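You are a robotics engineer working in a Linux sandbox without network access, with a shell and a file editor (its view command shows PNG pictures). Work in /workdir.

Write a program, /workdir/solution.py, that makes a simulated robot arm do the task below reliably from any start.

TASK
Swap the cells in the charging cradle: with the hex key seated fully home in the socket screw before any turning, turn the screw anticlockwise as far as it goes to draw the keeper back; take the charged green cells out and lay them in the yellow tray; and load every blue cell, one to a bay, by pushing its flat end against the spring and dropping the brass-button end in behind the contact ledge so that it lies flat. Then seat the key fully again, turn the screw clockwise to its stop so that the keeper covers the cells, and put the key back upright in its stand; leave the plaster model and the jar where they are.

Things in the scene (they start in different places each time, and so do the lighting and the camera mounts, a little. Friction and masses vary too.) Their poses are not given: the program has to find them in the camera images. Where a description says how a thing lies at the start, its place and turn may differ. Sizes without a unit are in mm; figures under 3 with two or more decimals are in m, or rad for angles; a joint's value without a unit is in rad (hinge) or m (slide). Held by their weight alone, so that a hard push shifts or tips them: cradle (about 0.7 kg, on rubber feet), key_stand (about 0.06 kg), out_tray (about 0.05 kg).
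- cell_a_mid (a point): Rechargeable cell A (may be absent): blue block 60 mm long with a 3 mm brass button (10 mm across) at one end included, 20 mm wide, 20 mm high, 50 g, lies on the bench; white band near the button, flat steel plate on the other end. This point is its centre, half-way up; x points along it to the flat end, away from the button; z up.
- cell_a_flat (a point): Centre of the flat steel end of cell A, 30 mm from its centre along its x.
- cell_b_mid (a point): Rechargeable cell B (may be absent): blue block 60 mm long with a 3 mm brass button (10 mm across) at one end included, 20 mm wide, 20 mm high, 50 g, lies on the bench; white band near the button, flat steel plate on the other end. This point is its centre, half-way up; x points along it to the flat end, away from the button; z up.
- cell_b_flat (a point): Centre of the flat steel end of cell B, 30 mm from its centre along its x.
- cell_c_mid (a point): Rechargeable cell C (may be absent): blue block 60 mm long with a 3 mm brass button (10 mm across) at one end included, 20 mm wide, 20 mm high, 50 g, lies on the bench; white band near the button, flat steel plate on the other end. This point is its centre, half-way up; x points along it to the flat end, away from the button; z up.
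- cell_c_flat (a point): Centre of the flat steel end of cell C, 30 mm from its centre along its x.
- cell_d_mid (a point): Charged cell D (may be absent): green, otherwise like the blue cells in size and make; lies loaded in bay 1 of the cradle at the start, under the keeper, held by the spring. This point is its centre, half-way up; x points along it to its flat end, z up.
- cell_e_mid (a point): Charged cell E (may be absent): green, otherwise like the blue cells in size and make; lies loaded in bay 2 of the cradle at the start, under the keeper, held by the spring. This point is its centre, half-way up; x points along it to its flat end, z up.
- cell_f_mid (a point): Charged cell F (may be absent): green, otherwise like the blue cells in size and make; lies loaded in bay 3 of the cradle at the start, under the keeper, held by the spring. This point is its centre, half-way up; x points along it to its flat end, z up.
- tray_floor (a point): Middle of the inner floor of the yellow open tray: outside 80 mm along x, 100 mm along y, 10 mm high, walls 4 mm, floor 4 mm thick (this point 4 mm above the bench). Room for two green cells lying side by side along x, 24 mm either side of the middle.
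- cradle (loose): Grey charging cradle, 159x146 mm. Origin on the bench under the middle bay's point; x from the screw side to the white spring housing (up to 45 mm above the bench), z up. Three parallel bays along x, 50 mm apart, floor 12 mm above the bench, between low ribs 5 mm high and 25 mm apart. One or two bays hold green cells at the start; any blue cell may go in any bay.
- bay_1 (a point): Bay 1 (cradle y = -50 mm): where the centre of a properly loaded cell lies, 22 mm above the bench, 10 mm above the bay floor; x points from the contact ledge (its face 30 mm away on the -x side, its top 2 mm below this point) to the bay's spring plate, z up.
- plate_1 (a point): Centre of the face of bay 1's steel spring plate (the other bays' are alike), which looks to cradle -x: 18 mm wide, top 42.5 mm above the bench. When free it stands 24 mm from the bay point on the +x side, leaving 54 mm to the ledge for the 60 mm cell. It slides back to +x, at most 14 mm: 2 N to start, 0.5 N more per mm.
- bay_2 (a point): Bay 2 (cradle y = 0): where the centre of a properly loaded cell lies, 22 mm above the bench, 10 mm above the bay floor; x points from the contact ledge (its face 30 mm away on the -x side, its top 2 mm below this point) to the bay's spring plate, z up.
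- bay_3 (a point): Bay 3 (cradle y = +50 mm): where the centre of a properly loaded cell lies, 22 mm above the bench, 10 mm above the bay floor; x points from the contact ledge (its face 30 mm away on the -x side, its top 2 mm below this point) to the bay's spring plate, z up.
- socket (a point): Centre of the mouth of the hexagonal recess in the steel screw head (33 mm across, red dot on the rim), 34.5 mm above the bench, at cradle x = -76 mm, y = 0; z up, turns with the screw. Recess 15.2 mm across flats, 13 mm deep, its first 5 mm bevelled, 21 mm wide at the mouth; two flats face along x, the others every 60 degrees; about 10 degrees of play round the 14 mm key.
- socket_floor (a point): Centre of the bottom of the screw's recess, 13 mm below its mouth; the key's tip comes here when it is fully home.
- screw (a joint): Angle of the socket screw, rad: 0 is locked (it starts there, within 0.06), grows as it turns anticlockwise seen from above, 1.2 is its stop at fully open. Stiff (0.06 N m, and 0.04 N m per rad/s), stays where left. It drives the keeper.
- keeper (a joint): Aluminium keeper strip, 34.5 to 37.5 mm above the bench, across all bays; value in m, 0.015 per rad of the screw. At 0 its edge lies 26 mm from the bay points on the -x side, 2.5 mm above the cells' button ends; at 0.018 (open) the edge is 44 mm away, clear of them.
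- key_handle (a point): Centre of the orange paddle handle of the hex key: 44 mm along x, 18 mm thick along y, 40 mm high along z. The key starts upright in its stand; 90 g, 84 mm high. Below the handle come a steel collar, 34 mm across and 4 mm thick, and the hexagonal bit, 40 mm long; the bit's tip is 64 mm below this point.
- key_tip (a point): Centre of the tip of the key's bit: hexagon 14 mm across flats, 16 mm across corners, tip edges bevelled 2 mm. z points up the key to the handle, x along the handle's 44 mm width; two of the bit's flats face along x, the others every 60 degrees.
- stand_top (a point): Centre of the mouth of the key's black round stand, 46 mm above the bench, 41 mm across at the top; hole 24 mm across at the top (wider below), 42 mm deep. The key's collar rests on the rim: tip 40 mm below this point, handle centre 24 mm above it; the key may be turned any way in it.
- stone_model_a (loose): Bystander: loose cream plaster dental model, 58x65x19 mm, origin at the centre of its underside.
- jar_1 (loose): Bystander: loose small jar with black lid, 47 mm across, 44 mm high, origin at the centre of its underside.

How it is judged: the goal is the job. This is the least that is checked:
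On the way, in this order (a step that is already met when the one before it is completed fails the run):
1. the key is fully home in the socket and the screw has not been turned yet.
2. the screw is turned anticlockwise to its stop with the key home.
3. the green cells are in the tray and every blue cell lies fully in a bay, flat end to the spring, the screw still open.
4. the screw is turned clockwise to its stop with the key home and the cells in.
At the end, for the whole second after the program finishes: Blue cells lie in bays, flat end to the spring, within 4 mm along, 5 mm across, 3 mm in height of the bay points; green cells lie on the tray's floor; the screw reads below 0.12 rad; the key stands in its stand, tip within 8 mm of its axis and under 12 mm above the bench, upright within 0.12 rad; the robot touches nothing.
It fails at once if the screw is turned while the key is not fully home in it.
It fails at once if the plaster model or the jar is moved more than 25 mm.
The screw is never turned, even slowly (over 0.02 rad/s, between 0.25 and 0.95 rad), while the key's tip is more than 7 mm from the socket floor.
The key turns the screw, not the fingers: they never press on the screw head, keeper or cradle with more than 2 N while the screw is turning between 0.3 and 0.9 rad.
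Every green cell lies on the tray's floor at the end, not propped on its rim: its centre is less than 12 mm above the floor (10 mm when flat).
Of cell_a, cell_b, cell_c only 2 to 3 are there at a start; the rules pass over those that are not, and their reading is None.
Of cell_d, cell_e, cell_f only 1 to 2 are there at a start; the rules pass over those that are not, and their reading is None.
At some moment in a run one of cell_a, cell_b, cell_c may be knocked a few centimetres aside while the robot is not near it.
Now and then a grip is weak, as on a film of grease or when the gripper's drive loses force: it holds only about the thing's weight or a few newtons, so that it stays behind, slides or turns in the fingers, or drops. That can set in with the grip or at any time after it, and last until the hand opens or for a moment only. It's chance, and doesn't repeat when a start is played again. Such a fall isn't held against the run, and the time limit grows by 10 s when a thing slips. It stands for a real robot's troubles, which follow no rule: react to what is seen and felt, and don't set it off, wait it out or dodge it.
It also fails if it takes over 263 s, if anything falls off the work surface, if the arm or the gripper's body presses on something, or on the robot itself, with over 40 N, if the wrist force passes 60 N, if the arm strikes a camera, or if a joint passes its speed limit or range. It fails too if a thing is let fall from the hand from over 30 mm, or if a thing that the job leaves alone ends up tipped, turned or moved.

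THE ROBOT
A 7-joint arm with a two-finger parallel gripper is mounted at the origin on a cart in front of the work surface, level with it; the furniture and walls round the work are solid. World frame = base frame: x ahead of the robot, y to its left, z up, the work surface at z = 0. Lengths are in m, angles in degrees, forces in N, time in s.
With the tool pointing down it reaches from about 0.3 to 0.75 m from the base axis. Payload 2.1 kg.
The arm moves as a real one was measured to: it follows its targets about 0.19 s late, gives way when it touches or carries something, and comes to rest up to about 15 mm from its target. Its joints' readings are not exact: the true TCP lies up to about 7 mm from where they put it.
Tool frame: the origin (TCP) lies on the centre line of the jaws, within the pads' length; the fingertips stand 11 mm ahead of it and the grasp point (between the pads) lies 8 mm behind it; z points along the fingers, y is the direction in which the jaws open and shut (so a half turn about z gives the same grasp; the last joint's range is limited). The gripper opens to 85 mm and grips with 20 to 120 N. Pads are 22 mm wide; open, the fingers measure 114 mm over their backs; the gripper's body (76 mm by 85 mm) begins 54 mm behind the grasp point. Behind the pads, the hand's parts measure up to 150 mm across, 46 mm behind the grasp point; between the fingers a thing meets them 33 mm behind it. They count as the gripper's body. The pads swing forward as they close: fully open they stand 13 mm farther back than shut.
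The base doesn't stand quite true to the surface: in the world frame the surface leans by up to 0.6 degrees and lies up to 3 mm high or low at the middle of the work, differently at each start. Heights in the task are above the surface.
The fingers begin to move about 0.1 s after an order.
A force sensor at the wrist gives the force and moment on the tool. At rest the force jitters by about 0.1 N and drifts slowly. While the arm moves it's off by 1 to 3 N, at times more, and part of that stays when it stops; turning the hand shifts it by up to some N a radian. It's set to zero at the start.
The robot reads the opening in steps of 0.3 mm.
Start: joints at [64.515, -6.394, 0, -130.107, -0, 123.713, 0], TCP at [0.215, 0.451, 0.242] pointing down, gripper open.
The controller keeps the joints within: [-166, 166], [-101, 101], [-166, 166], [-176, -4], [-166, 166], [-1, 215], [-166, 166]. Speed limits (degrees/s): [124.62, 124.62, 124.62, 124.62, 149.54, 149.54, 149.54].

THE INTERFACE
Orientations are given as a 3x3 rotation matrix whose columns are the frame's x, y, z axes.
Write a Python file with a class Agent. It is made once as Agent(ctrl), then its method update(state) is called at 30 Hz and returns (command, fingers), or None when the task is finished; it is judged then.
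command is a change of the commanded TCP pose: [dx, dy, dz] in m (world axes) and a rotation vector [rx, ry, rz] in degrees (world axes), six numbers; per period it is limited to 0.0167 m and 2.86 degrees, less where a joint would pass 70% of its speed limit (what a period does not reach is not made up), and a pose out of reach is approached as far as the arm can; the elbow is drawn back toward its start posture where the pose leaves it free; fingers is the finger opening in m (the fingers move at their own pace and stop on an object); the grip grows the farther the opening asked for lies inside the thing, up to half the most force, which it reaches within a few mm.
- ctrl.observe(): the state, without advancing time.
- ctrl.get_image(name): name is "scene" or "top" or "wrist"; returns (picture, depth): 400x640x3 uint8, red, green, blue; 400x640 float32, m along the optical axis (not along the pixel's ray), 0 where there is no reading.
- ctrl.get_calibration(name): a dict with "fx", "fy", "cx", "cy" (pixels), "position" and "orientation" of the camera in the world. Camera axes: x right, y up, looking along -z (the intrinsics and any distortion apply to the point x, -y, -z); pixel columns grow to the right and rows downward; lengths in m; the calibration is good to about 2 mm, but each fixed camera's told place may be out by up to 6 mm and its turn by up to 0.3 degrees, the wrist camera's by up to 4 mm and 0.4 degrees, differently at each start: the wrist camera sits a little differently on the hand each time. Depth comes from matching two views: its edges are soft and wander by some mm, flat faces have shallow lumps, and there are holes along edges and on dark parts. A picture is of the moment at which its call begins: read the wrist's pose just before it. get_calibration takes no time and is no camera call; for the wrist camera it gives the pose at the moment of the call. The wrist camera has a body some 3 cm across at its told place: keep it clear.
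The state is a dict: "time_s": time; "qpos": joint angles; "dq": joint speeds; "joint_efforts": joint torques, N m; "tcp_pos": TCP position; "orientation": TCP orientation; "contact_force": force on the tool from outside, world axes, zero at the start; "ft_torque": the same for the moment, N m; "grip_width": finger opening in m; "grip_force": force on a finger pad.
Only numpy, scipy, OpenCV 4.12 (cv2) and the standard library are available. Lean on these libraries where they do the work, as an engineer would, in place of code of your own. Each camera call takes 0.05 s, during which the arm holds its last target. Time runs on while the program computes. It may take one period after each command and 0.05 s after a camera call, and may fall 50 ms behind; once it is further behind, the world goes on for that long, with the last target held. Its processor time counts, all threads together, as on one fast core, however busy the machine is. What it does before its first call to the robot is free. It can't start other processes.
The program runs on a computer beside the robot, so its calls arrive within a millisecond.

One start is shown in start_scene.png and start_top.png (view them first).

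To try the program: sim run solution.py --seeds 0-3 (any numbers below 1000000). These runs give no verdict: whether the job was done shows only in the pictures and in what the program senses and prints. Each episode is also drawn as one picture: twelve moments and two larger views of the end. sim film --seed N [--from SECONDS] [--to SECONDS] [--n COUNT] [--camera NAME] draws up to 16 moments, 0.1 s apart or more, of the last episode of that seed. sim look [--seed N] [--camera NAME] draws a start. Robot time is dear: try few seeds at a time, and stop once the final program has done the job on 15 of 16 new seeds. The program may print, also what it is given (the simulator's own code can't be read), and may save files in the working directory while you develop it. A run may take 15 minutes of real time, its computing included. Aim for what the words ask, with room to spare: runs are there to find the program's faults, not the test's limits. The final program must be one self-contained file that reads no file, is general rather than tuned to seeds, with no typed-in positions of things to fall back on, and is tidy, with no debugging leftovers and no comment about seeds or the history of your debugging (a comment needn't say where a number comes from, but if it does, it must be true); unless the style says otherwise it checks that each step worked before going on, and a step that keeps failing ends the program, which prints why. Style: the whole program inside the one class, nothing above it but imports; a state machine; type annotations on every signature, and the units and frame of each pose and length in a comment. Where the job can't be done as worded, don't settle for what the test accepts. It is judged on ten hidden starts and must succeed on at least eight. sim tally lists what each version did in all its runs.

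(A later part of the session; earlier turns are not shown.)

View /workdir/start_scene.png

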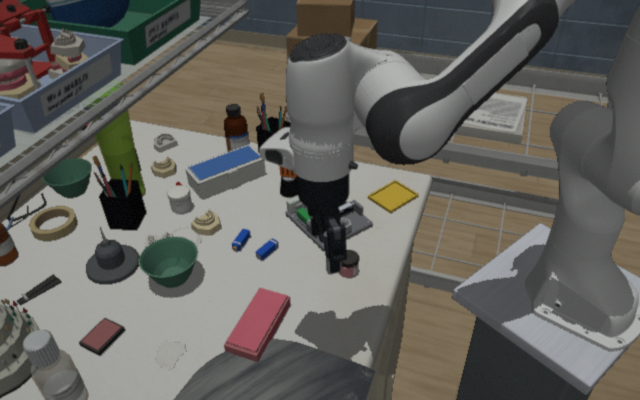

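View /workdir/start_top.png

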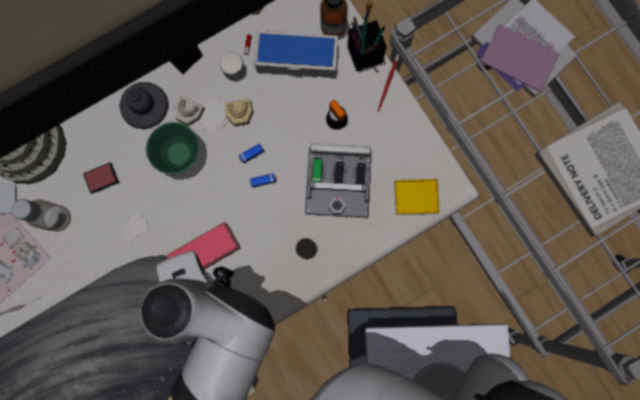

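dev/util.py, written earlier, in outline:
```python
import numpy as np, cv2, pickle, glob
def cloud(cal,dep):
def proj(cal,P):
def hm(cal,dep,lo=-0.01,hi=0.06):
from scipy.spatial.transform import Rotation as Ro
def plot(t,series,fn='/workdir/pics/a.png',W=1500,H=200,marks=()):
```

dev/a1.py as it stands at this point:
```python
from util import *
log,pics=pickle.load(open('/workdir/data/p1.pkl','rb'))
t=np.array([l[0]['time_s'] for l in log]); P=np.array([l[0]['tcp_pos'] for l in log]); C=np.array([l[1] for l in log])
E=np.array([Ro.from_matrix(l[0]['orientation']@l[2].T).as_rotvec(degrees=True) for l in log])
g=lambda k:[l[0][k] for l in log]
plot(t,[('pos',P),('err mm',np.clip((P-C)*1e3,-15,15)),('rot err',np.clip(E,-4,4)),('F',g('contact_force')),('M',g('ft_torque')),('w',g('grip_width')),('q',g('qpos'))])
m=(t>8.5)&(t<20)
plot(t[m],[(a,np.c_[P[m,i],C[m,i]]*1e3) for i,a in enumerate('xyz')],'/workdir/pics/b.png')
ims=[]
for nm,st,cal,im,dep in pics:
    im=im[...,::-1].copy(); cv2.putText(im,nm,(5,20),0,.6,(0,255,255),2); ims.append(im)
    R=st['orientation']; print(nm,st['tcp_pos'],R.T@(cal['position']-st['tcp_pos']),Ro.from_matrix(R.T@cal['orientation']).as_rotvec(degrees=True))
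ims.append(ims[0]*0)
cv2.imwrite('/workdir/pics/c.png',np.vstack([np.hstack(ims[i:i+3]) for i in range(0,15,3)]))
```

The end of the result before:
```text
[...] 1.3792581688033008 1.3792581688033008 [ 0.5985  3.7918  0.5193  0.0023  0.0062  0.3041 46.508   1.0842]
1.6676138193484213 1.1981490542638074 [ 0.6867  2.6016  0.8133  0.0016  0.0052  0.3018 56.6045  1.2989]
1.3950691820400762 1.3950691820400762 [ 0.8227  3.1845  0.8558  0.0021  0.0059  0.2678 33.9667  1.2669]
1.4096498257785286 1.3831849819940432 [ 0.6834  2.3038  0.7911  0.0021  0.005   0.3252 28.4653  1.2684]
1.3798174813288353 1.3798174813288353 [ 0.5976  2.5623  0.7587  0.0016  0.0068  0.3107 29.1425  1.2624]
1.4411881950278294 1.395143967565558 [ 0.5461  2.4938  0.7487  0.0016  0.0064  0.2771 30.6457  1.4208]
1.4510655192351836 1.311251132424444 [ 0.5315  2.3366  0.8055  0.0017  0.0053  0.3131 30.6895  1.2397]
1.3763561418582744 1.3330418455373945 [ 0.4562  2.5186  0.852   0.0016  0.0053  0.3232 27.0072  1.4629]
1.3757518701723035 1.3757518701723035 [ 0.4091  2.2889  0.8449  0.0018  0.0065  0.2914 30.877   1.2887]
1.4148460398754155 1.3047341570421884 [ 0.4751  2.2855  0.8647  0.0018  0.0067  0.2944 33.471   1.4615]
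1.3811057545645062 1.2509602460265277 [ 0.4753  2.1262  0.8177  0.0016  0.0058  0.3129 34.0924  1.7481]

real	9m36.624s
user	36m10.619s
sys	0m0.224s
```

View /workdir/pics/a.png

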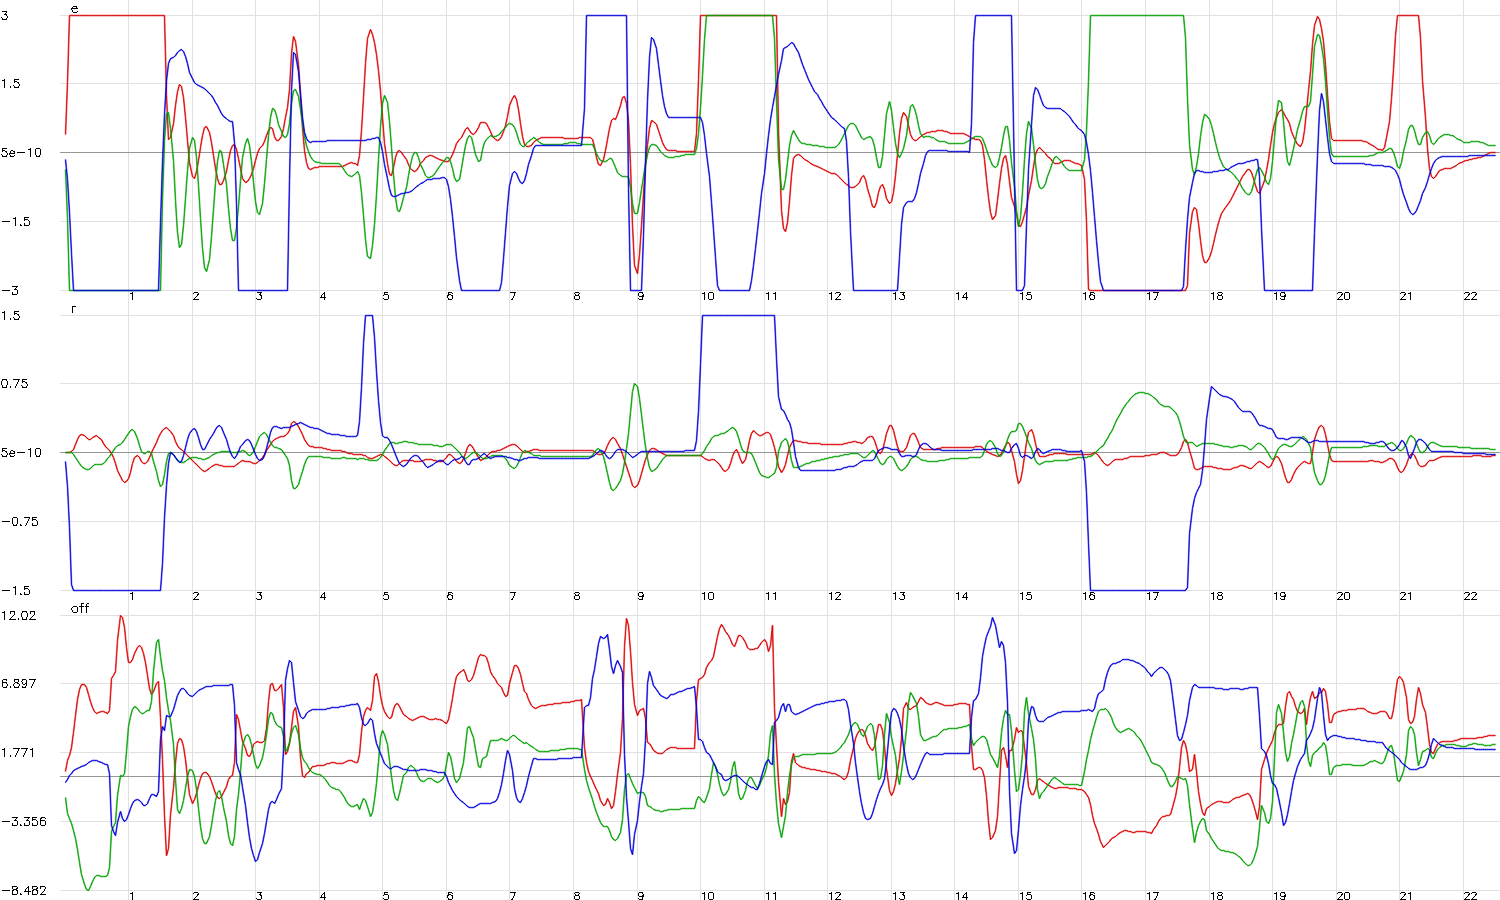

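```bash
cd /workdir; cat > dev/a4.py <<'E'
from util import *
def tool(st,cal):
    R=st['orientation']; c=dict(cal); c['position']=R.T@(cal['position']-st['tcp_pos']); c['orientation']=R.T@cal['orientation']; return c
cr=[]
for s in range(20):
    d=pickle.load(open(f'/workdir/data/p0_{s}.pkl','rb')); cal,im,dep=d['wrist']; c=tool(d['st'],cal)
    T=cloud(c,dep); ok=(dep>0)&(T[...,2]<.02)&(T[...,2]>-.03)
    D=cloud(c,np.ones_like(dep))-c['position']
    out=[]
    for sg in(1,-1):
        m=ok&(T[...,1]*sg>0); Q=T[m]
        # inner face
        a=Q[(Q[:,2]<-.01)&(Q[:,2]>-.03)&(Q[:,0]>-.006)&(Q[:,0]<.006)&(abs(Q[:,1]*sg-.0425)<.005)]
        yi=np.median(a[:,1])
        b=Q[(Q[:,2]<-.01)&(Q[:,2]>-.03)&((Q[:,1]-yi)*sg>.002)&((Q[:,1]-yi)*sg<.0055)]
        xs=np.median(b[:,0])
        S=c['position']+D[m]*((xs-c['position'][0])/D[m][:,0])[:,None]
        e=S[((S[:,1]-yi)*sg>.001)&((S[:,1]-yi)*sg<.0055)]
        out+=[xs,yi,np.sort(e[:,2])[-5]]
    # rgb tips
    g=im.astype(float).mean(-1)
    print(s,np.array(out)*1e3,len(a),len(b))
    cr.append(cv2.resize(np.hstack([im[255:305,225:275],im[255:305,425:475]])[...,::-1],None,fx=4,fy=4,interpolation=cv2.INTER_CUBIC))
    for k,sg in enumerate((1,-1)):
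        for yy in (0,.0065):
            u=proj(c,[out[3*k],out[3*k+1]+sg*yy,out[3*k+2]]); u=(u-[(225,375)[k],255]+.5)*4; cv2.circle(cr[-1],tuple(u.astype(int)),2,(0,0,255),-1)
print(c)
cv2.imwrite('/workdir/pics/a.png',np.vstack([np.hstack(cr[i:i+4]) for i in range(0,20,4)]))
E
python3 dev/a4.py
```

View /workdir/pics/a.png

```text
0 [ -9.0915  40.6922  -9.2384  -9.2032 -44.7193  -9.3299] 442 229
1 [ -9.5307  44.7137  -8.2766  -9.6039 -40.543   -7.4462] 509 230
2 [ -8.1232  41.7559  -5.0043  -7.9789 -43.8799  -7.2784] 453 251
3 [-11.6185  42.0568  -9.2534 -11.4787 -43.315   -8.9173] 511 231
4 [-11.276   42.014   -3.2738 -12.0219 -43.2657  -4.5135] 528 264
5 [-13.7281  41.1311  -4.9371 -13.3703 -44.0865  -6.0292] 535 230
6 [-10.9725  40.859   -9.0034 -11.3101 -44.5631  -9.4867] 514 219
7 [-10.8888  43.4371  -7.1335 -11.4016 -42.2819  -9.6561] 563 226
8 [-10.1563  43.4671  -7.5948 -10.152  -41.8352  -8.3561] 518 247
9 [-10.8683  40.4467  -7.0657 -11.0632 -44.809   -8.1825] 550 245
10 [ -8.405   44.6622  -5.4995  -8.7746 -41.2426  -5.1499] 419 233
11 [ -7.9409  40.6768  -6.4602  -8.0427 -44.1569  -6.5322] 567 250
12 [-12.8339  42.3572  -9.6364 -12.4625 -42.7894 -10.6108] 457 215
13 [-11.487   40.1628  -9.8778 -11.2535 -44.8776  -9.3791] 571 245
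14 [ -9.3623  41.1198  -8.844   -9.346  -44.4351  -7.8613] 616 252
15 [-12.0156  45.7166  -9.9423 -11.6054 -39.8919  -9.1337] 441 210
16 [ -9.4825  42.79    -9.0437  -9.4765 -42.4192 -10.6189] 451 228
17 [-13.4901  42.9595  -8.1402 -13.3688 -42.4362  -8.7113] 475 244
18 [ -8.5011  41.8478  -8.2526  -8.2066 -44.4074  -8.5154] 449 244
19 [-10.1154  44.2232  -7.5318  -9.3594 -41.2896  -6.1382] 407 234
{'fx': 314.27875830237735, 'fy': 314.27875830237735, 'cx': 317.9496368396381, 'cy': 200.9215324951375, 'position': array([-0.0826,  0.0144, -0.1316]), 'orientation': array([[-0.0006, -0.9469, -0.3215],
       [-1.    ,  0.0006,  0.0002],
       [ 0.    ,  0.3215, -0.9469]])}
```

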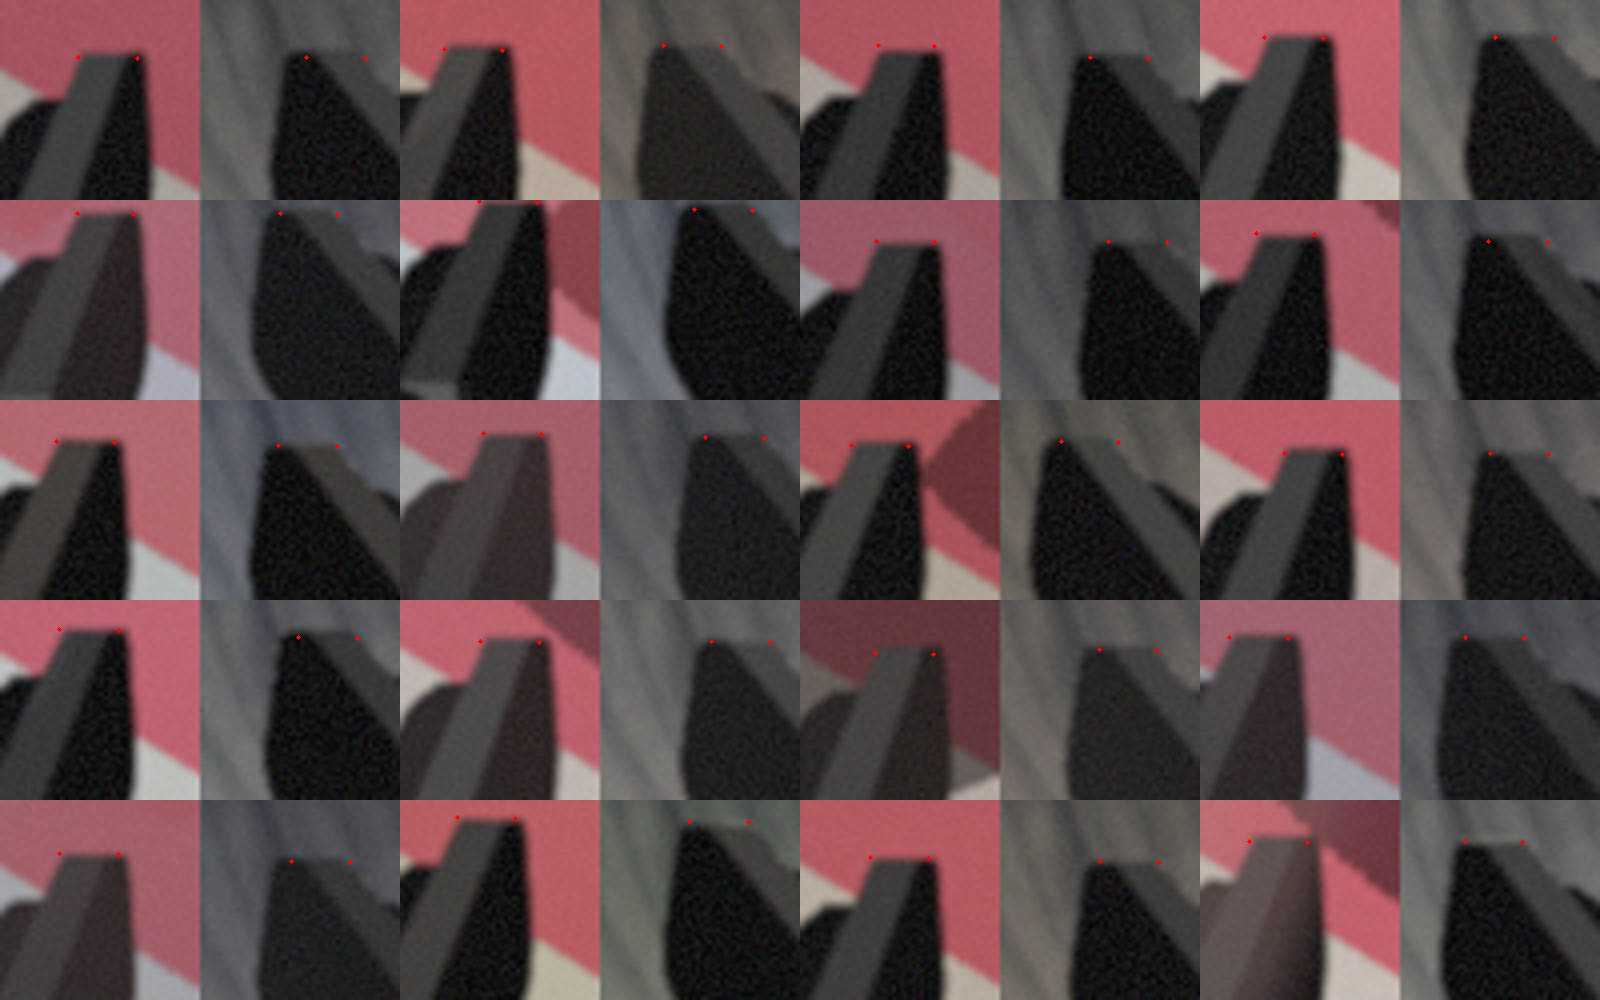

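```bash
cd /workdir; cat > dev/a5.py <<'E'
from util import *
log,pics=pickle.load(open('/workdir/data/p1.pkl','rb'))
p={x[0]:x for x in pics}
def crop(n,u,v,r=70):
    im=p[n][3][max(0,v-r):v+r,max(0,u-r):u+r,::-1]; im=cv2.resize(im,(450,450),interpolation=cv2.INTER_CUBIC); return im
a=np.hstack([crop('cells2',296,175),crop('cells2',368,285),crop('key',338,240),crop('lo',380,190,50)])
b=np.hstack([crop('y150',315,160),crop('y150',80,300,80),crop('mid',340,260),crop('tray',330,210,80)])
rows=[]
for s in (0,3,6,17):
    d=pickle.load(open(f'/workdir/data/p0_{s}.pkl','rb')); cal,im,dep=d['top']; hsv=cv2.cvtColor(im,cv2.COLOR_RGB2HSV)
    o=hsv.copy(); o[...,1]=255;o[...,2]=np.where(hsv[...,1]>140,255,np.where(hsv[...,1]>100,110,0))
    rows.append(cv2.resize(cv2.cvtColor(o,cv2.COLOR_HSV2BGR)[0:300,150:450],(450,450),interpolation=0))
cv2.imwrite('/workdir/pics/a.png',np.vstack([a,b,np.hstack(rows)]))
# obstacle map
t=[]
for n in('top','scene'):
    H=np.zeros((500,600))
    for s in range(20):
        d=pickle.load(open(f'/workdir/data/p0_{s}.pkl','rb')); cal,im,dep=d[n]; P=cloud(cal,dep)[dep>0]; P=P[(P[:,2]<.8)]
        i=((1.0-P[:,0])/.002).astype(int); j=((.85-P[:,1])/.002).astype(int); m=(i>=0)&(i<500)&(j>=0)&(j<600)
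        if s<4: np.maximum.at(H,(i[m],j[m]),P[m,2])
    t.append(cv2.applyColorMap(np.clip(H/.4*255,0,255).astype(np.uint8),cv2.COLORMAP_TURBO))
    for x in np.arange(.2,1,.1): cv2.putText(t[-1],'%.1f'%x,(0,int((1-x)/.002)),0,.4,(255,255,255))
    for y in np.arange(-.3,.8,.1): cv2.putText(t[-1],'%.1f'%y,(int((.85-y)/.002),495),0,.4,(255,255,255))
bar=cv2.applyColorMap(np.tile(np.linspace(0,255,1200).astype(np.uint8),(20,1)),cv2.COLORMAP_TURBO)
cv2.imwrite('/workdir/pics/b.png',np.vstack([np.hstack(t),bar]))
for s in range(20):
    d=pickle.load(open(f'/workdir/data/p0_{s}.pkl','rb')); cal,im,dep=d['top']; hsv=cv2.cvtColor(im,cv2.COLOR_RGB2HSV); P=cloud(cal,dep)
    out=''
    for nm,(lo,hi) in dict(b=(100,125),g=(50,85),o=(5,17),y=(18,36)).items():
        m=(hsv[...,0]>=lo)&(hsv[...,0]<=hi)&(hsv[...,1]>130)&(hsv[...,2]>40)&(P[...,2]>-.04)&(P[...,2]<.12)
        n,L,S,C=cv2.connectedComponentsWithStats(m.astype(np.uint8))
        out+=' '+nm+':'+','.join('%d(%d %d %d)'%(S[k,4],*np.median(hsv[L==k],0)) for k in range(1,n) if S[k,4]>50)
    print(s,out)
E
python3 dev/a5.py
```

View /workdir/pics/a.png

View /workdir/pics/b.png

```text
0  b:448(109 176 152),158(110 219 158),152(110 215 161),158(110 214 162) g:53(81 190 54),164(67 201 117) o:173(11 250 196) y:1485(24 255 211)
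1  b:463(108 172 129),156(109 220 142),145(110 220 142) g:166(66 206 108) o:178(11 255 167) y:1516(27 255 191)
2  b:1187(109 176 148),148(111 208 154),141(111 204 160),149(111 205 157) g:163(67 200 114) o:66(9 211 67),147(11 255 175) y:1448(23 255 200)
3  b:395(109 178 152),140(110 197 161),136(110 192 167) g:55(82 193 50),152(68 198 135),152(68 198 135) o:154(11 254 188) y:1394(23 248 209)
4  b:438(108 177 183),160(109 215 191),161(109 215 193),153(109 212 197) g:59(81 194 53),160(68 204 149) o:115(13 254 156) y:1442(30 255 188)
5  b:1372(108 172 165),150(110 213 176),145(110 212 179),148(110 210 180) g:164(67 194 152) o:164(9 212 80),153(14 250 162) y:1363(31 229 175)
6  b:1628(110 174 149),148(112 184 156),136(112 181 159),146(112 181 160) g:132(68 165 131),136(68 165 131) o:215(8 167 75),102(13 196 148) y:1388(29 196 149)
7  b:165(111 220 160),160(111 219 163) g:170(68 204 130),169(68 204 129) o:154(13 255 155) y:1436(30 255 164)
8  b:1559(108 167 164),133(110 209 159),144(110 204 165) g:63(78 190 51),154(66 203 154) o:204(9 219 83),119(14 254 161) y:1402(31 252 184)
9  b:1904(109 179 154),133(110 200 160),147(110 199 163),150(110 201 160) g:149(67 193 145) o:319(9 178 69),118(13 235 160) y:1414(28 255 171)
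10  b:520(109 171 145),112(112 173 157),122(111 170 163),127(111 169 166) g:55(80 188 54),124(65 158 120) o:170(10 235 181) y:1413(27 238 211)
11  b:1912(109 179 138),160(111 228 156),157(111 225 160),171(111 226 158) g:168(68 212 108) o:356(10 183 63),183(11 255 133) y:1542(25 255 195)
12  b:1103(109 182 158),143(110 211 175),144(110 211 174),142(110 205 180) g:161(68 190 146) o:149(13 251 175) y:1376(30 251 180)
13  b:1134(109 169 141),139(111 177 158),136(111 179 156),135(111 178 163) g:131(67 157 126),135(67 159 125) o:172(10 211 177) y:1480(25 218 199)
14  b:1935(109 175 145),145(110 221 155),151(110 223 154),147(110 216 159) g:70(80 196 57),163(66 203 131) o:265(9 209 73),165(11 255 165) y:1500(23 255 214)
15  b:1974(109 163 166),146(110 178 180),138(111 183 180),150(110 176 180) g:143(67 163 139) o:185(7 158 86),123(13 189 163) y:1436(30 177 167)
16  b:1633(109 179 165),147(110 223 176),151(110 223 178),152(110 223 176) g:151(68 206 124) o:145(10 211 73),137(13 255 165) y:1391(30 255 179)
17  b:486(108 160 118),127(110 171 127),137(110 171 127) g:129(63 165 119) o:171(10 213 147) y:1505(27 229 160)
18  b:1860(109 176 131),144(110 213 147),155(110 207 107) g:54(80 191 48),150(66 205 118) o:330(10 211 61),154(11 255 157) y:1424(24 255 202)
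19  b:1640(109 174 133),123(112 175 130),119(113 170 131) g:133(66 169 108),140(67 176 109) o:201(9 207 64),139(10 233 157) y:1405(25 255 175)
```

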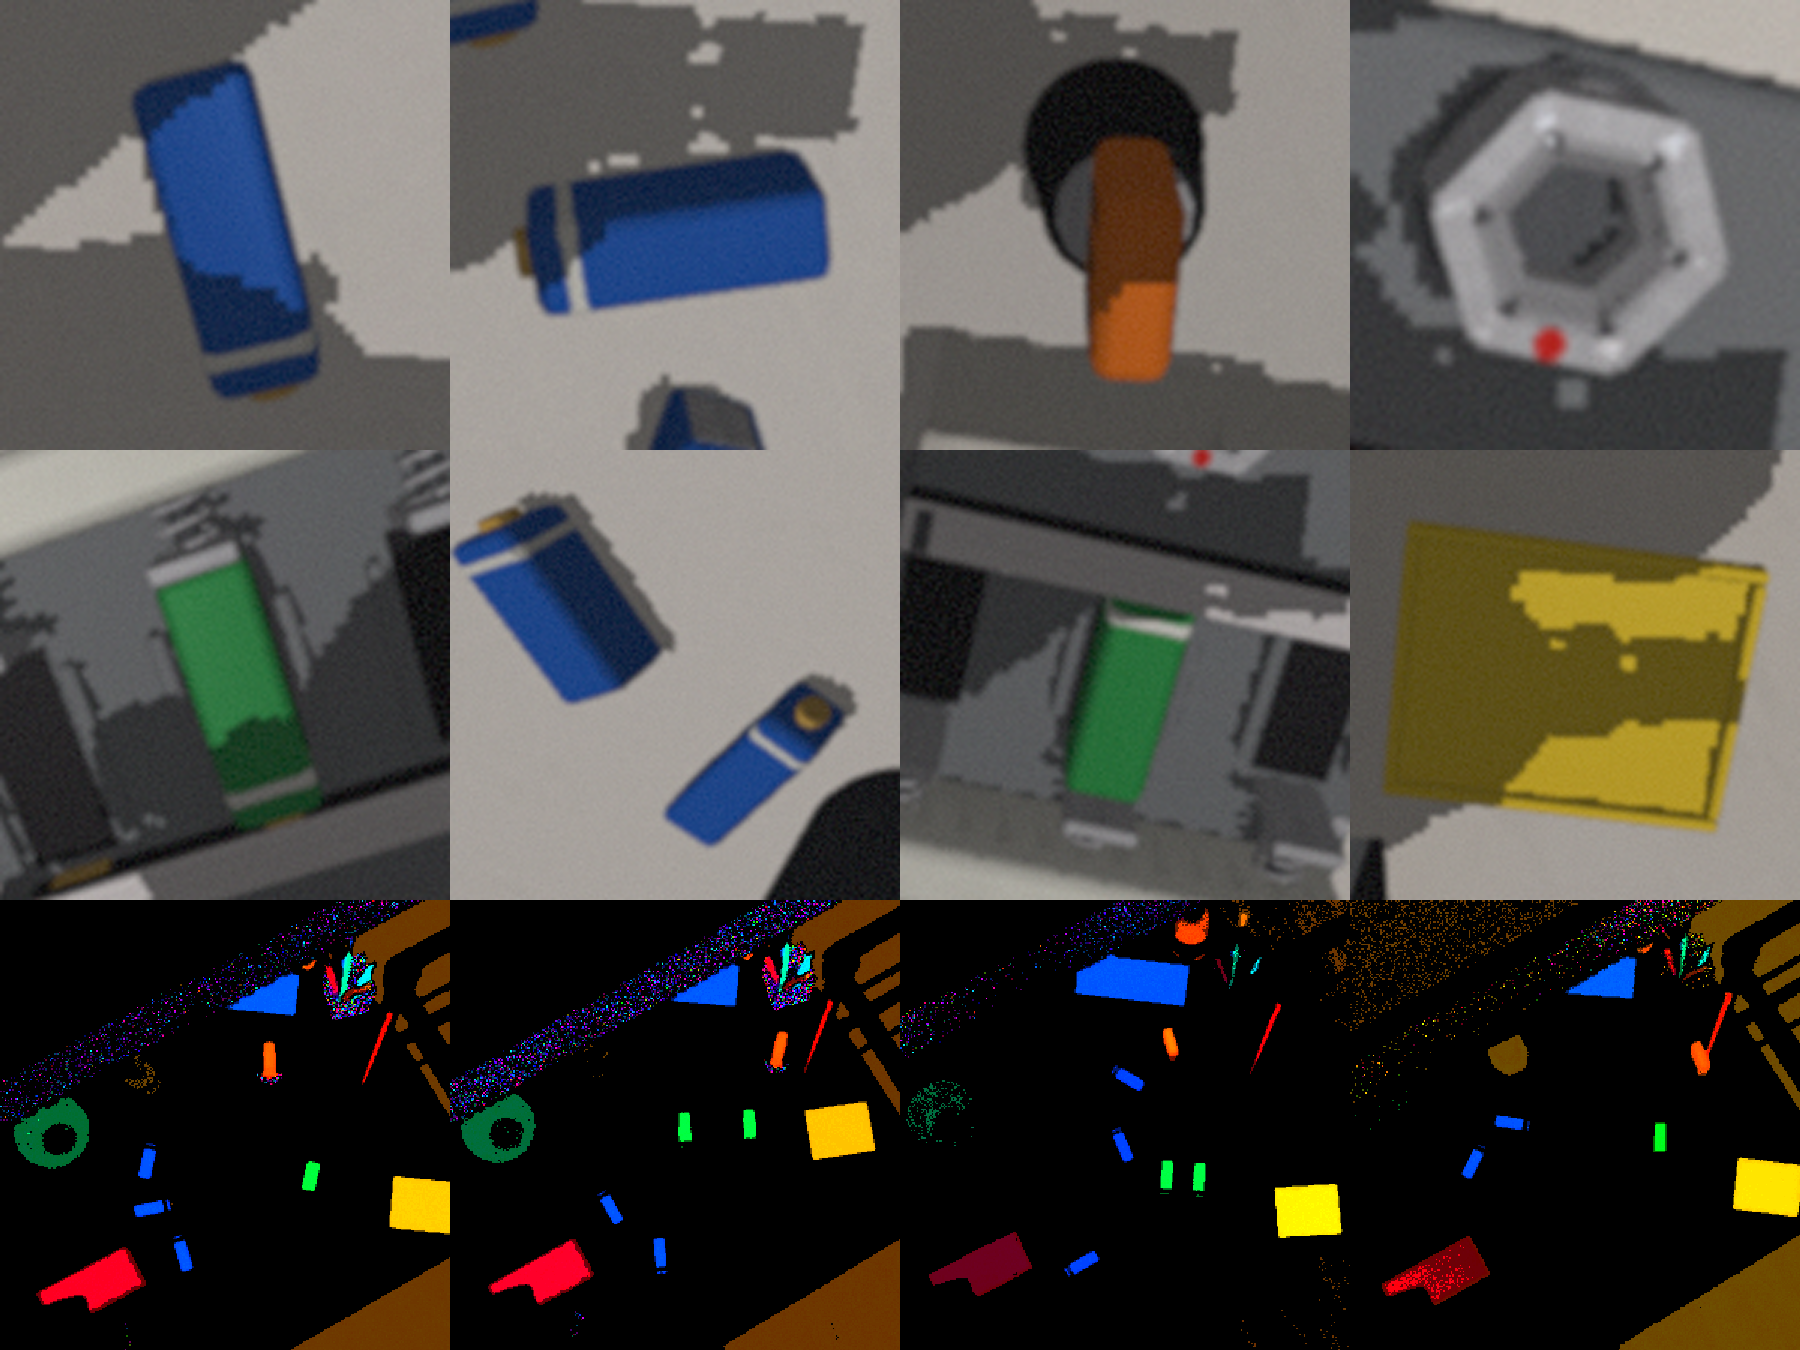

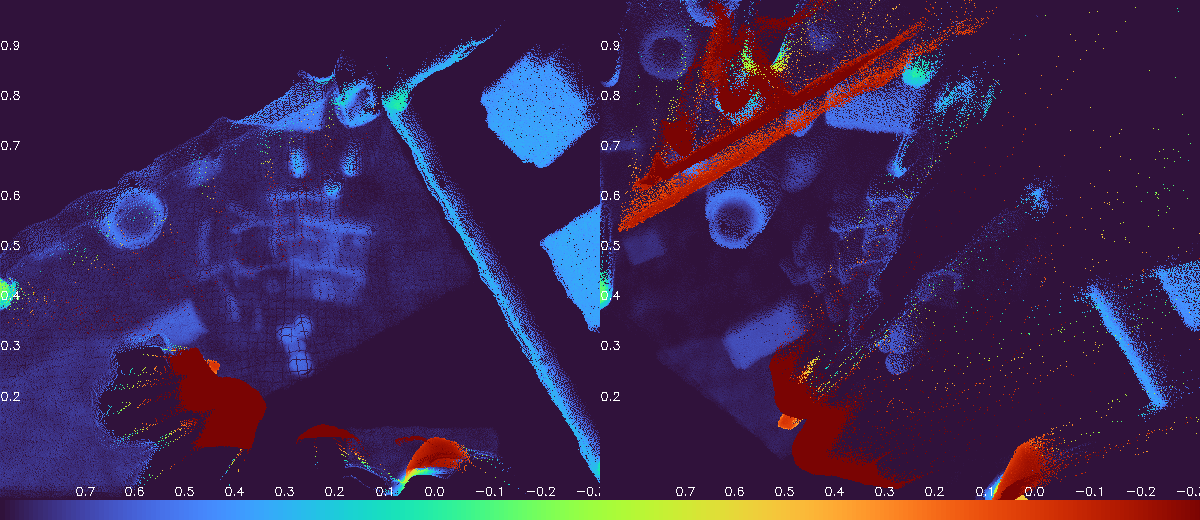

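```bash
cd /workdir; cat > solution.py <<'E'
import itertools
import math
from collections import Counter, deque
from dataclasses import dataclass
from typing import Any, Generator, Optional

import cv2
import numpy as np
from scipy.optimize import least_squares
from scipy.spatial.transform import Rotation


class Agent:
    """Swaps the cells of the charging cradle.

    A state machine: every `_state_*` method is a generator that yields once per control period
    and returns the name of the next state. A failed check raises `Fault`, which leads to the
    state `recover`; a state that keeps failing ends the program.

    Units: m, rad, N, s. A pose is a 4x4 matrix, in the world frame unless its comment names
    another. A cell's pose is that of the middle of its coloured body, x towards the flat end;
    the key's is that of the middle of its handle, z up the key.
    """

    class Fault(Exception):
        """A step did not work."""

    @dataclass
    class View:
        """One picture with its geometry."""
        hsv: np.ndarray       # hue 0-179, saturation and value 0-255
        lens: np.ndarray      # fx, fy, cx, cy, pixels
        eye: np.ndarray       # camera pose, world
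        tcp: np.ndarray       # TCP pose at the moment of the picture, world
        rays: np.ndarray      # ray of each pixel per m of depth, world
        depth: np.ndarray     # m along the optical axis, 0 where unknown
        points: np.ndarray    # point of each pixel, m, world
        bench: np.ndarray     # pose whose xy plane is the bench, world
        height: np.ndarray    # m above the bench, NaN where unknown

    Steps = Generator[None, None, Any]

    PERIOD = 1 / 30           # s
    MAX_FAULTS = 4            # failures of one state that end the program

    # Arm. Links as modified Denavit-Hartenberg rows: a (m), d (m), alpha (quarter turns).
    LINKS = ((0, .333, 0), (0, 0, -1), (0, .316, 1), (.0825, 0, 1), (-.0825, .384, -1), (0, 0, 1),
             (.088, 0, 1))
    FLANGE = 0.107                                                  # m along the last axis
    JOINT_STIFFNESS = np.diag([40., 30, 50, 25, 35, 25, 10])        # N m/rad
    FLANGE_STIFFNESS = np.diag([400., 400, 400, 15, 15, 15])        # N/m and N m/rad
    JOINT_FRICTION = np.array([.85, 1.08, .55, .93, 1.12, .6, .4])  # N m
    WRIST_RANGE = math.radians(155)   # usable yaw of the hand either side of the arm's azimuth
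    BUMP = 18.0                       # N, force that aborts a free move

    # Hand, m, tool frame.
    DOWN = np.diag([1., -1, -1, 1])   # tool pose that points down its parent's z, x shared
    OPEN = 0.085
    FINGERTIP = 0.011                 # ahead of the TCP
    PAD_SIDE = -0.0106                # x of the pads' side that faces the wrist camera
    PAD_OUTLINE = -0.0078             # z at which the open pads' outline ends on that side
    SQUEEZE = 0.008                   # how far inside a thing the opening is asked for

    # Things. Hue ranges, then half sizes and offsets in m in each thing's own frame.
    HUES = {"blue": (102, 122), "green": (54, 75), "orange": (6, 17), "yellow": (19, 36)}
    CELL = np.array([.0285, .010, .010])
    HANDLE = np.array([.022, .009, .020])
    KEY_LENGTH = 0.064                # handle centre to tip
    KEY_PLAY = math.radians(10)       # each way, in the socket
    STAND_TOP = 0.046                 # above the bench
    STAND_DEPTH = 0.040               # tip below the stand's top when the collar rests
    TRAY_FLOOR = 0.004                # above the bench
    TRAY_SLOTS = (-0.023, 0.023)      # y of the two places for green cells

    # Cradle, m, cradle frame.
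    BAYS = (-0.05, 0.0, 0.05)         # y
    SEAT_X, SEAT_Z = 0.0015, 0.022    # middle of a loaded cell's body
    SPRING_TRAVEL = 0.006             # compression by a loaded cell
    SOCKET_X, SOCKET_MOUTH, SOCKET_FLOOR = -0.076, 0.0345, 0.0215
    KEEPER_TOP = 0.0375
    KEEPER_SHUT = -0.032              # x of the strip's middle line with the screw at 0
    KEEPER_PITCH = 0.015              # m per rad of the screw
    SCREW_OPEN = 1.2                  # rad

    def __init__(self, ctrl: Any) -> None:
        self.ctrl = ctrl
        self.forces: deque = deque(maxlen=3)    # latest wrist wrenches, N and N m, world
        self._sense(ctrl.observe())

        self.home = self.tcp.copy()             # TCP pose at the start, world
        self.goal = self.tcp.copy()             # TCP pose the states ask for, world
        self.sent = self.tcp.copy()             # TCP pose last commanded, world
        self.expected = self.tcp.copy()         # TCP pose of an ideal arm with the same lag, world
        self.recent = deque([self.tcp.copy()] * 3, maxlen=3)    # latest goals, world
        self.integral = np.zeros(6)             # command offset, m and rad, world
        self.last_error = np.zeros(6)           # m and rad, world
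        self.soft = np.zeros(3, bool)           # world axes left to the arm's own compliance
        self.push = np.zeros(3)                 # force the hand is to exert, N, world
        self.fingers = self.OPEN                # m

        self.mount_error = np.zeros(3)          # wrist camera, true less told place, m, tool frame
        self.bench = np.eye(4)                  # pose whose xy plane is the bench, world
        self.cradle = np.eye(4)                 # pose, world
        self.screw = 0.0                        # rad
        self.tray = np.eye(4)                   # pose on the bench, world
        self.stand = np.zeros(3)                # middle of the stand's mouth, m, world
        self.key_spot = np.zeros(3)             # where the key was last known to be, m, world
        self.stock = {"blue": 0, "green": 0}    # how many cells there are
        self.laid: Optional[list] = None        # poses of the green cells in the tray, world
        self.job = ("blue", np.zeros(3))        # colour and place (m, world) of the next cell
        self.loaded: list = []                  # y of the occupied bays, m, cradle frame
        self.mirages: list = []                 # places where a close look found no cell, m, world
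        self.carried: Optional[str] = None      # colour of the thing in the hand
        self.held = np.eye(4)                   # pose of that thing, tool frame
        self.origin = np.eye(4)                 # pose from which it was taken, world
        self.slipped = False
        self.phase = "unlock"                   # then "swap", "lock" and "tidy"
        self.faults: Counter = Counter()
        self.machine = self._run()

    def update(self, state: dict) -> Optional[tuple[np.ndarray, float]]:
        self._sense(state)
        try:
            next(self.machine)
        except StopIteration:
            return None
        return self._servo(), self.fingers

    # ------------------------------------------------------------------ state machine

    def _run(self) -> Steps:
        state = "survey"
        while state != "done":
            self._say(state)
            try:
                state = yield from getattr(self, "_state_" + state)()
            except self.Fault as fault:
                self._say(f"{state} failed: {fault}")
                self.faults[state] += 1
                if self.faults[state] >= self.MAX_FAULTS:
                    self._say(f"giving up: {state} failed {self.MAX_FAULTS} times, last: {fault}")
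                    return
                state = "survey" if state == "survey" else "recover"
        self._say("finished: cells swapped, keeper shut, key in its stand")

    def _say(self, text: str) -> None:
        print(f"{self.state['time_s']:6.1f} s  {text}")

    def _require(self, condition: Any, reason: str) -> None:
        if not condition:
            raise self.Fault(reason)

    def _state_survey(self) -> Steps:
        """Calibrate the wrist camera, find everything roughly, then measure the cradle."""
        yield from self._travel(self.home)
        self._calibrate_mount()
        top = self._look("top")
        spots = {colour: self._spots(top, colour) for colour in self.HUES}
        for colour, found in spots.items():
            self._require(found, f"nothing {colour} in the top view")
        self.stock = {colour: len(spots[colour]) for colour in self.stock}
        self.key_spot = self.stand = spots["orange"][0]
        self.tray = self._pose(spots["yellow"][0])
        above = np.mean(spots["green"], axis=0)
        self._find_cradle((yield from self._look_at(above, 0.18)), above)
        return "fetch_key"

    def _state_fetch_key(self) -> Steps:
        """Take the key by its handle from the stand, or from the socket if it stayed there."""
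        view = yield from self._look_at(self.key_spot, 0.16)
        key = self._find_key(view)
        self._require(key is not None, "the key is not where it was left")
        self._require(key[2, 2] > 0.95, "the key is not upright")
        self.key_spot = key[:3, 3]
        if abs(self._wrist_turn(key)) > math.pi / 2:
            key = key @ self._pose(yaw=math.pi)
        grasp = key @ self._pose((0, 0, -0.004)) @ self.DOWN
        yield from self._grasp("orange", key, grasp, 0.042, 0.045)
        yield from self._lift_key()
        return "stow_key" if self.phase in ("swap", "tidy") else "seat_key"

    def _state_seat_key(self) -> Steps:
        """Put the bit fully home in the socket."""
        socket = self.cradle @ self._pose((self.SOCKET_X, 0, 0))
        yield from self._travel(self._holding(socket @ self._upright(0.064, 0.030)))
        self._find_cradle(self._check_hold(), self.cradle[:3, 3])
        sixth = math.pi / 3
        flats = self.screw - sixth * round(self.screw / sixth)
        socket = self.cradle @ self._pose((self.SOCKET_X, 0, 0), flats)
        yield from self._move(self._holding(socket @ self._upright(self.SOCKET_MOUTH + 0.004)))
        yield from self._settle(0.0006)
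        self._check_hold()
        self.key_spot = socket[:3, 3]
        yield from self._press(-socket[:3, 2], 0.022, 5.0, give_after=0.008)
        self.push = -3.0 * socket[:3, 2]
        yield from self._wait(0.3)
        self._require_key_home()
        if self.slipped:
            yield from self._release(0.042, 0.05)
            return "fetch_key"
        return "turn_screw"

    def _state_turn_screw(self) -> Steps:
        """Turn the seated key until the screw's stop is felt."""
        sense, stop = (1, self.SCREW_OPEN) if self.phase == "unlock" else (-1, 0.0)
        key = self.tcp @ self.held
        axis = self.cradle[:3, 2] * sense
        sixth = math.pi / 3
        lead = (self._yaw(key) - self._yaw(self.cradle) - self.screw + sixth / 2) % sixth - sixth / 2
        sweep = sense * (stop - self.screw - lead) + self.KEY_PLAY
        idle = self.wrench[3:] @ axis
        start, tip = self.goal, self._tip(key)
        turned, speed, torque = 0.0, 0.0, 0.0
        while torque < 0.22 and turned < sweep + 0.2:
            speed = min(speed + 0.05, 0.6, max(0.06, 2.5 * (sweep - 0.07 - turned)))
            turned += speed * self.PERIOD
            self.goal = self._swung(start, tip, axis * turned)
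            yield
            torque = idle - self.wrench[3:] @ axis
            if turned < sweep - 0.15:
                self._require(torque < 0.4, "the screw is blocked")
                torque = 0.0
            self._require(self._tip(self.tcp @ self.held)[2] < tip[2] + 0.003, "the key rode up")
        reached = sense * self._wrap(self._yaw(self.tcp) - self._yaw(start))
        self._say(f"turned {math.degrees(reached):.1f} of {math.degrees(sweep):.1f} degrees, "
                  f"ending at {torque:.2f} N m")
        yield from self._move(self._swung(start, tip, axis * (reached - 0.8 * self.KEY_PLAY)))
        yield from self._wait(0.2)
        return "withdraw_key"

    def _state_withdraw_key(self) -> Steps:
        """Pull the key out and see whether the screw stands at its stop."""
        yield from self._lift_key()
        socket = self.cradle @ self._pose((self.SOCKET_X, 0, 0))
        yield from self._travel(self._holding(socket @ self._upright(0.064, 0.030)))
        self._find_cradle(self._check_hold(), self.cradle[:3, 3])
        stop = self.SCREW_OPEN if self.phase == "unlock" else 0.0
        self._require(abs(self.screw - stop) < 0.08, f"the screw stands at {self.screw:.2f} rad")
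        self.phase = "swap" if self.phase == "unlock" else "tidy"
        return "stow_key"

    def _state_stow_key(self) -> Steps:
        """Stand the key in its stand."""
        yaw = self._azimuth(self.stand)
        stand = self._on_bench(self.stand, yaw)
        yield from self._travel(self._holding(stand @ self._upright(0.066, 0.022)))
        self._find_stand(self._check_hold())
        stand = self._on_bench(self.stand, yaw)
        yield from self._move(self._holding(stand @ self._upright(self.STAND_TOP + 0.005)))
        yield from self._settle(0.001)
        self.key_spot = self.stand
        yield from self._press(-stand[:3, 2], self.STAND_DEPTH + 0.009, 3.5, speed=0.03)
        tip = self._into(stand, self._tip(self.tcp @ self.held))
        self._require(tip[2] < self.STAND_TOP - self.STAND_DEPTH + 0.006, "the key missed the hole")
        yield from self._release(0.042, 0.05)
        key = self._find_key((yield from self._look_at(self.stand, 0.15)))
        self._require(key is not None and key[2, 2] > 0.995, "the key does not stand upright")
        tip = self._into(stand, self._tip(key))
        self._require(math.hypot(*tip[:2]) < 0.007 and tip[2] < 0.010, "the key is not in its stand")
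        return {"swap": "choose_cell", "tidy": "done"}.get(self.phase, "fetch_key")

    def _state_choose_cell(self) -> Steps:
        """Look over the cradle and the bench, and pick the next cell that is out of place."""
        if self.laid is None:
            yield from self._inspect_tray()
        view = yield from self._look_at(self._out_of(self.cradle, (-0.005, 0, 0)), 0.115,
                                        self._yaw(self.cradle))
        self._find_cradle(view, self.cradle[:3, 3])
        self.loaded, misplaced = [], []
        for colour in ("green", "blue"):
            for cell in self._find_cells(view, colour):
                bay = self._bay_of(cell)
                if bay is not None:
                    self.loaded.append((colour, bay))
                if self._over_cradle(cell[:3, 3]) and (bay is None or colour == "green"):
                    misplaced.append((colour, cell[:3, 3]))
        if misplaced:
            self.job = max(misplaced, key=lambda job: job[1][2])
            return "pick_cell"
        placed = {"blue": len(self.loaded), "green": len(self.laid)}
        missing = [colour for colour in self.stock if placed[colour] < self.stock[colour]]
        strays = self._strays(view) or self._strays(self._look("top"))
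        if missing and not strays:
            strays = self._strays((yield from self._look_at(self.cradle[:3, 3], 0.26)))
        if missing and not strays:
            yield from self._travel(self.home)
            strays = self._strays(self._look("top"))
        if strays:
            self.job = strays[0]
            return "pick_cell"
        if missing:
            self.laid = None
            raise self.Fault(f"a {missing[0]} cell cannot be found")
        self.phase = "lock"
        return "fetch_key"

    def _state_pick_cell(self) -> Steps:
        """Grip the chosen cell with its button towards the wrist camera, and lift it."""
        colour, spot = self.job
        in_cradle = self._over_cradle(spot)
        view = yield from self._look_at(spot, 0.12, self._yaw(self.cradle) if in_cradle else None)
        cells = self._find_cells(view, colour)
        cell = min(cells, key=lambda pose: self._gap(pose[:3, 3], spot), default=None)
        if cell is None or self._gap(cell[:3, 3], spot) > 0.08:
            self.mirages.append(spot)
            raise self.Fault(f"no {colour} cell at the expected place")
        sprung = self._bay_of(cell) is not None
        excess = abs(self._wrist_turn(cell)) - self.WRIST_RANGE
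        side = math.copysign(1, self._wrist_turn(cell))
        if excess > 0:
            cell = cell @ self._pose(yaw=math.pi)
        grasp, opening = self._plan_grasp(view, cell)
        yield from self._grasp(colour, cell, grasp, opening, 0.035)
        if excess > 0 and colour == "blue":
            # The wrist cannot reach this heading: turn the cell until it can, and grip anew.
            yield from self._move(self._shifted(self.goal, (0, 0, 0.005)))
            turn = self.bench[:3, 2] * -side * (excess + 0.15)
            yield from self._move(self._swung(self.goal, cell[:3, 3], turn))
            yield from self._press(-self.bench[:3, 2], 0.008, 3.0)
            yield from self._release(opening, 0.04)
            self.job = (colour, cell[:3, 3])
            self.faults["turn_cell"] += 1
            self._require(self.faults["turn_cell"] < 8, "a cell keeps its awkward heading")
            return "pick_cell"
        if sprung:
            self._anchor()
            yield from self._move(self._shifted(self.goal, (0, 0, 0.0125)), 0.025)
            self._anchor()
            clear = self._into(self.cradle, (self.tcp @ self.held)[:3, 3])[0] + 0.008
            yield from self._move(self._shifted(self.goal, -clear * self.cradle[:3, 0]), 0.03)
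        yield from self._rise(0.075, 0.12)
        self._check_hold()
        if colour == "green":
            return "lay_in_tray"
        self._require(not self.slipped, "the cell slipped in the fingers")
        return "load_bay"

    def _state_lay_in_tray(self) -> Steps:
        """Lay the held green cell on a free side of the tray's floor."""
        others = [self._into(self.tray, cell[:3, 3])[1] for cell in self.laid]
        slot = max(self.TRAY_SLOTS, key=lambda y: min((abs(y - o) for o in others), default=0))
        place = self.tray @ self._pose((0, slot, self.TRAY_FLOOR + self.CELL[2]))
        yield from self._set_down(place)
        before = len(self.laid)
        yield from self._inspect_tray()
        self._require(len(self.laid) > before, "the cell does not lie on the tray's floor")
        return "choose_cell"

    def _state_load_bay(self) -> Steps:
        """Push the flat end against the spring, and lower the button end behind the ledge."""
        taken = [y for _, y in self.loaded]
        free = [y for y in self.BAYS if y not in taken]
        self._require(free, "no bay is free")
        seat = self.cradle @ self._pose((self.SEAT_X, free[0], self.SEAT_Z))
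        along, up = seat[:3, 0], seat[:3, 2]
        entry = -0.010      # m along the bay: half-way between the keeper and the free plate
        over = 0.011        # m above the seat: the cell clears the ledge and still meets the plate
        margin = 0.002      # m along the bay, between the button and the ledge
        yield from self._travel(self._holding(seat @ self._pose((entry, 0, 0.045))))
        self._check_hold()
        self._require(not self.slipped, "the cell slipped in the fingers")
        yield from self._move(self._holding(seat @ self._pose((entry, 0, 0.027))))
        yield from self._settle(0.001)
        self._require(not (yield from self._press(-up, 0.027 - over, 4.0, speed=0.03)),
                      "the cell struck something above the bay")
        yield from self._settle(0.001)
        self.origin = seat
        for x in np.linspace(entry, margin, 24):
            self.goal = self._holding(seat @ self._pose((x, 0, over)))
            squeeze = x + self.SPRING_TRAVEL
            self.push = along * (2 + 500 * squeeze if squeeze > 0 else 0)
            yield
        yield from self._settle(0.0007)
        yield from self._press(-up, over + 0.003, 7.0)
        self._say(f"cell at {self._into(seat, (self.tcp @ self.held)[:3, 3]) * 1000} mm")
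        yield from self._release(0.032, 0.04)
        view = yield from self._look_at(self._out_of(self.cradle, (-0.005, 0, 0)), 0.115,
                                        self._yaw(self.cradle))
        self._find_cradle(view, self.cradle[:3, 3])
        bays = [self._bay_of(cell) for cell in self._find_cells(view, "blue")]
        self._require(free[0] in bays, "the cell does not lie flat in its bay")
        return "choose_cell"

    def _state_recover(self) -> Steps:
        """Get clear, put down whatever is held, and take the job up again."""
        self._anchor()
        if self.carried and self.state["grip_width"] < 2 * self._half_size()[1] - 0.004:
            self.carried = None
        if self.carried == "orange":
            yield from self._lift_key()
            return "stow_key" if self.phase in ("swap", "tidy") else "seat_key"
        if self.carried:
            yield from self._set_down(self.origin)
        yield from self._release(min(self.state["grip_width"] + 0.012, self.OPEN), 0.04)
        return "choose_cell" if self.phase == "swap" else "fetch_key"

    # ------------------------------------------------------------------ shared steps

    def _look_at(self, spot: np.ndarray, height: float, yaw: Optional[float] = None) -> Steps:
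        """Return a wrist view from `height` (m) above the bench at `spot` (m, world)."""
        yaw = self._azimuth(spot) if yaw is None else yaw
        yield from self._travel(self._on_bench(spot, yaw) @ self._pose((0, 0, height)) @ self.DOWN)
        return self._look()

    def _inspect_tray(self) -> Steps:
        """Measure the tray, and list the green cells that lie properly in it."""
        for _ in range(2):
            spot = self._out_of(self.tray, (0.02, 0, 0))
            view = yield from self._look_at(spot, 0.11, self._yaw(self.cradle))
            if self._find_tray(view):
                break
        else:
            raise self.Fault("the tray is not in full view")
        self.laid = []
        for cell in self._find_cells(view, "green"):
            local = np.linalg.inv(self.tray) @ cell
            x, y, z = local[:3, 3]
            if abs(x) < 0.012 and 0.012 < abs(y) < 0.04 and z < 0.0157 and abs(local[0, 0]) > 0.96:
                self.laid.append(cell)

    def _grasp(self, colour: str, thing: np.ndarray, grasp: np.ndarray, opening: float,
               standoff: float) -> Steps:
        """Come in from `standoff` (m) behind the TCP pose `grasp`, and grip the thing at `thing`."""
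        yield from self._travel(grasp @ self._pose((0, 0, -standoff)), opening, 0.002)
        yield from self._move(grasp, 0.06, 7.0)
        yield from self._settle(0.001)
        self.carried, self.origin, self.slipped = colour, thing, False
        width = 2 * self._half_size()[1]
        self.soft[:2] = True
        yield from self._set_fingers(width - self.SQUEEZE)
        self._anchor()
        self._require(abs(self.state["grip_width"] - width) < 0.0035, "the grip missed")
        local = np.linalg.inv(self.tcp) @ thing
        pitch = math.atan2(-local[2, 0], local[0, 0])
        self.held = self._pose((local[0, 3], 0, local[2, 3]), pitch=pitch) @ self.DOWN

    def _release(self, opening: float, back: float) -> Steps:
        """Open the fingers to `opening` (m) and draw back along them by `back` (m)."""
        self.carried = None
        self._anchor()
        yield from self._wait(0.15)
        yield from self._set_fingers(opening)
        self._anchor()
        yield from self._move(self.goal @ self._pose((0, 0, -back)), 0.12, 30.0)

    def _set_down(self, place: np.ndarray) -> Steps:
        """Lower the held cell to the pose `place` until it is carried, and let go."""
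        yield from self._travel(self._holding(place @ self._pose((0, 0, 0.03))))
        self._check_hold()
        self.origin = place
        yield from self._move(self._holding(place @ self._pose((0, 0, 0.010))), 0.08)
        yield from self._settle(0.001)
        yield from self._press(-place[:3, 2], 0.014, 3.0)
        yield from self._release(0.030, 0.04)

    def _lift_key(self) -> Steps:
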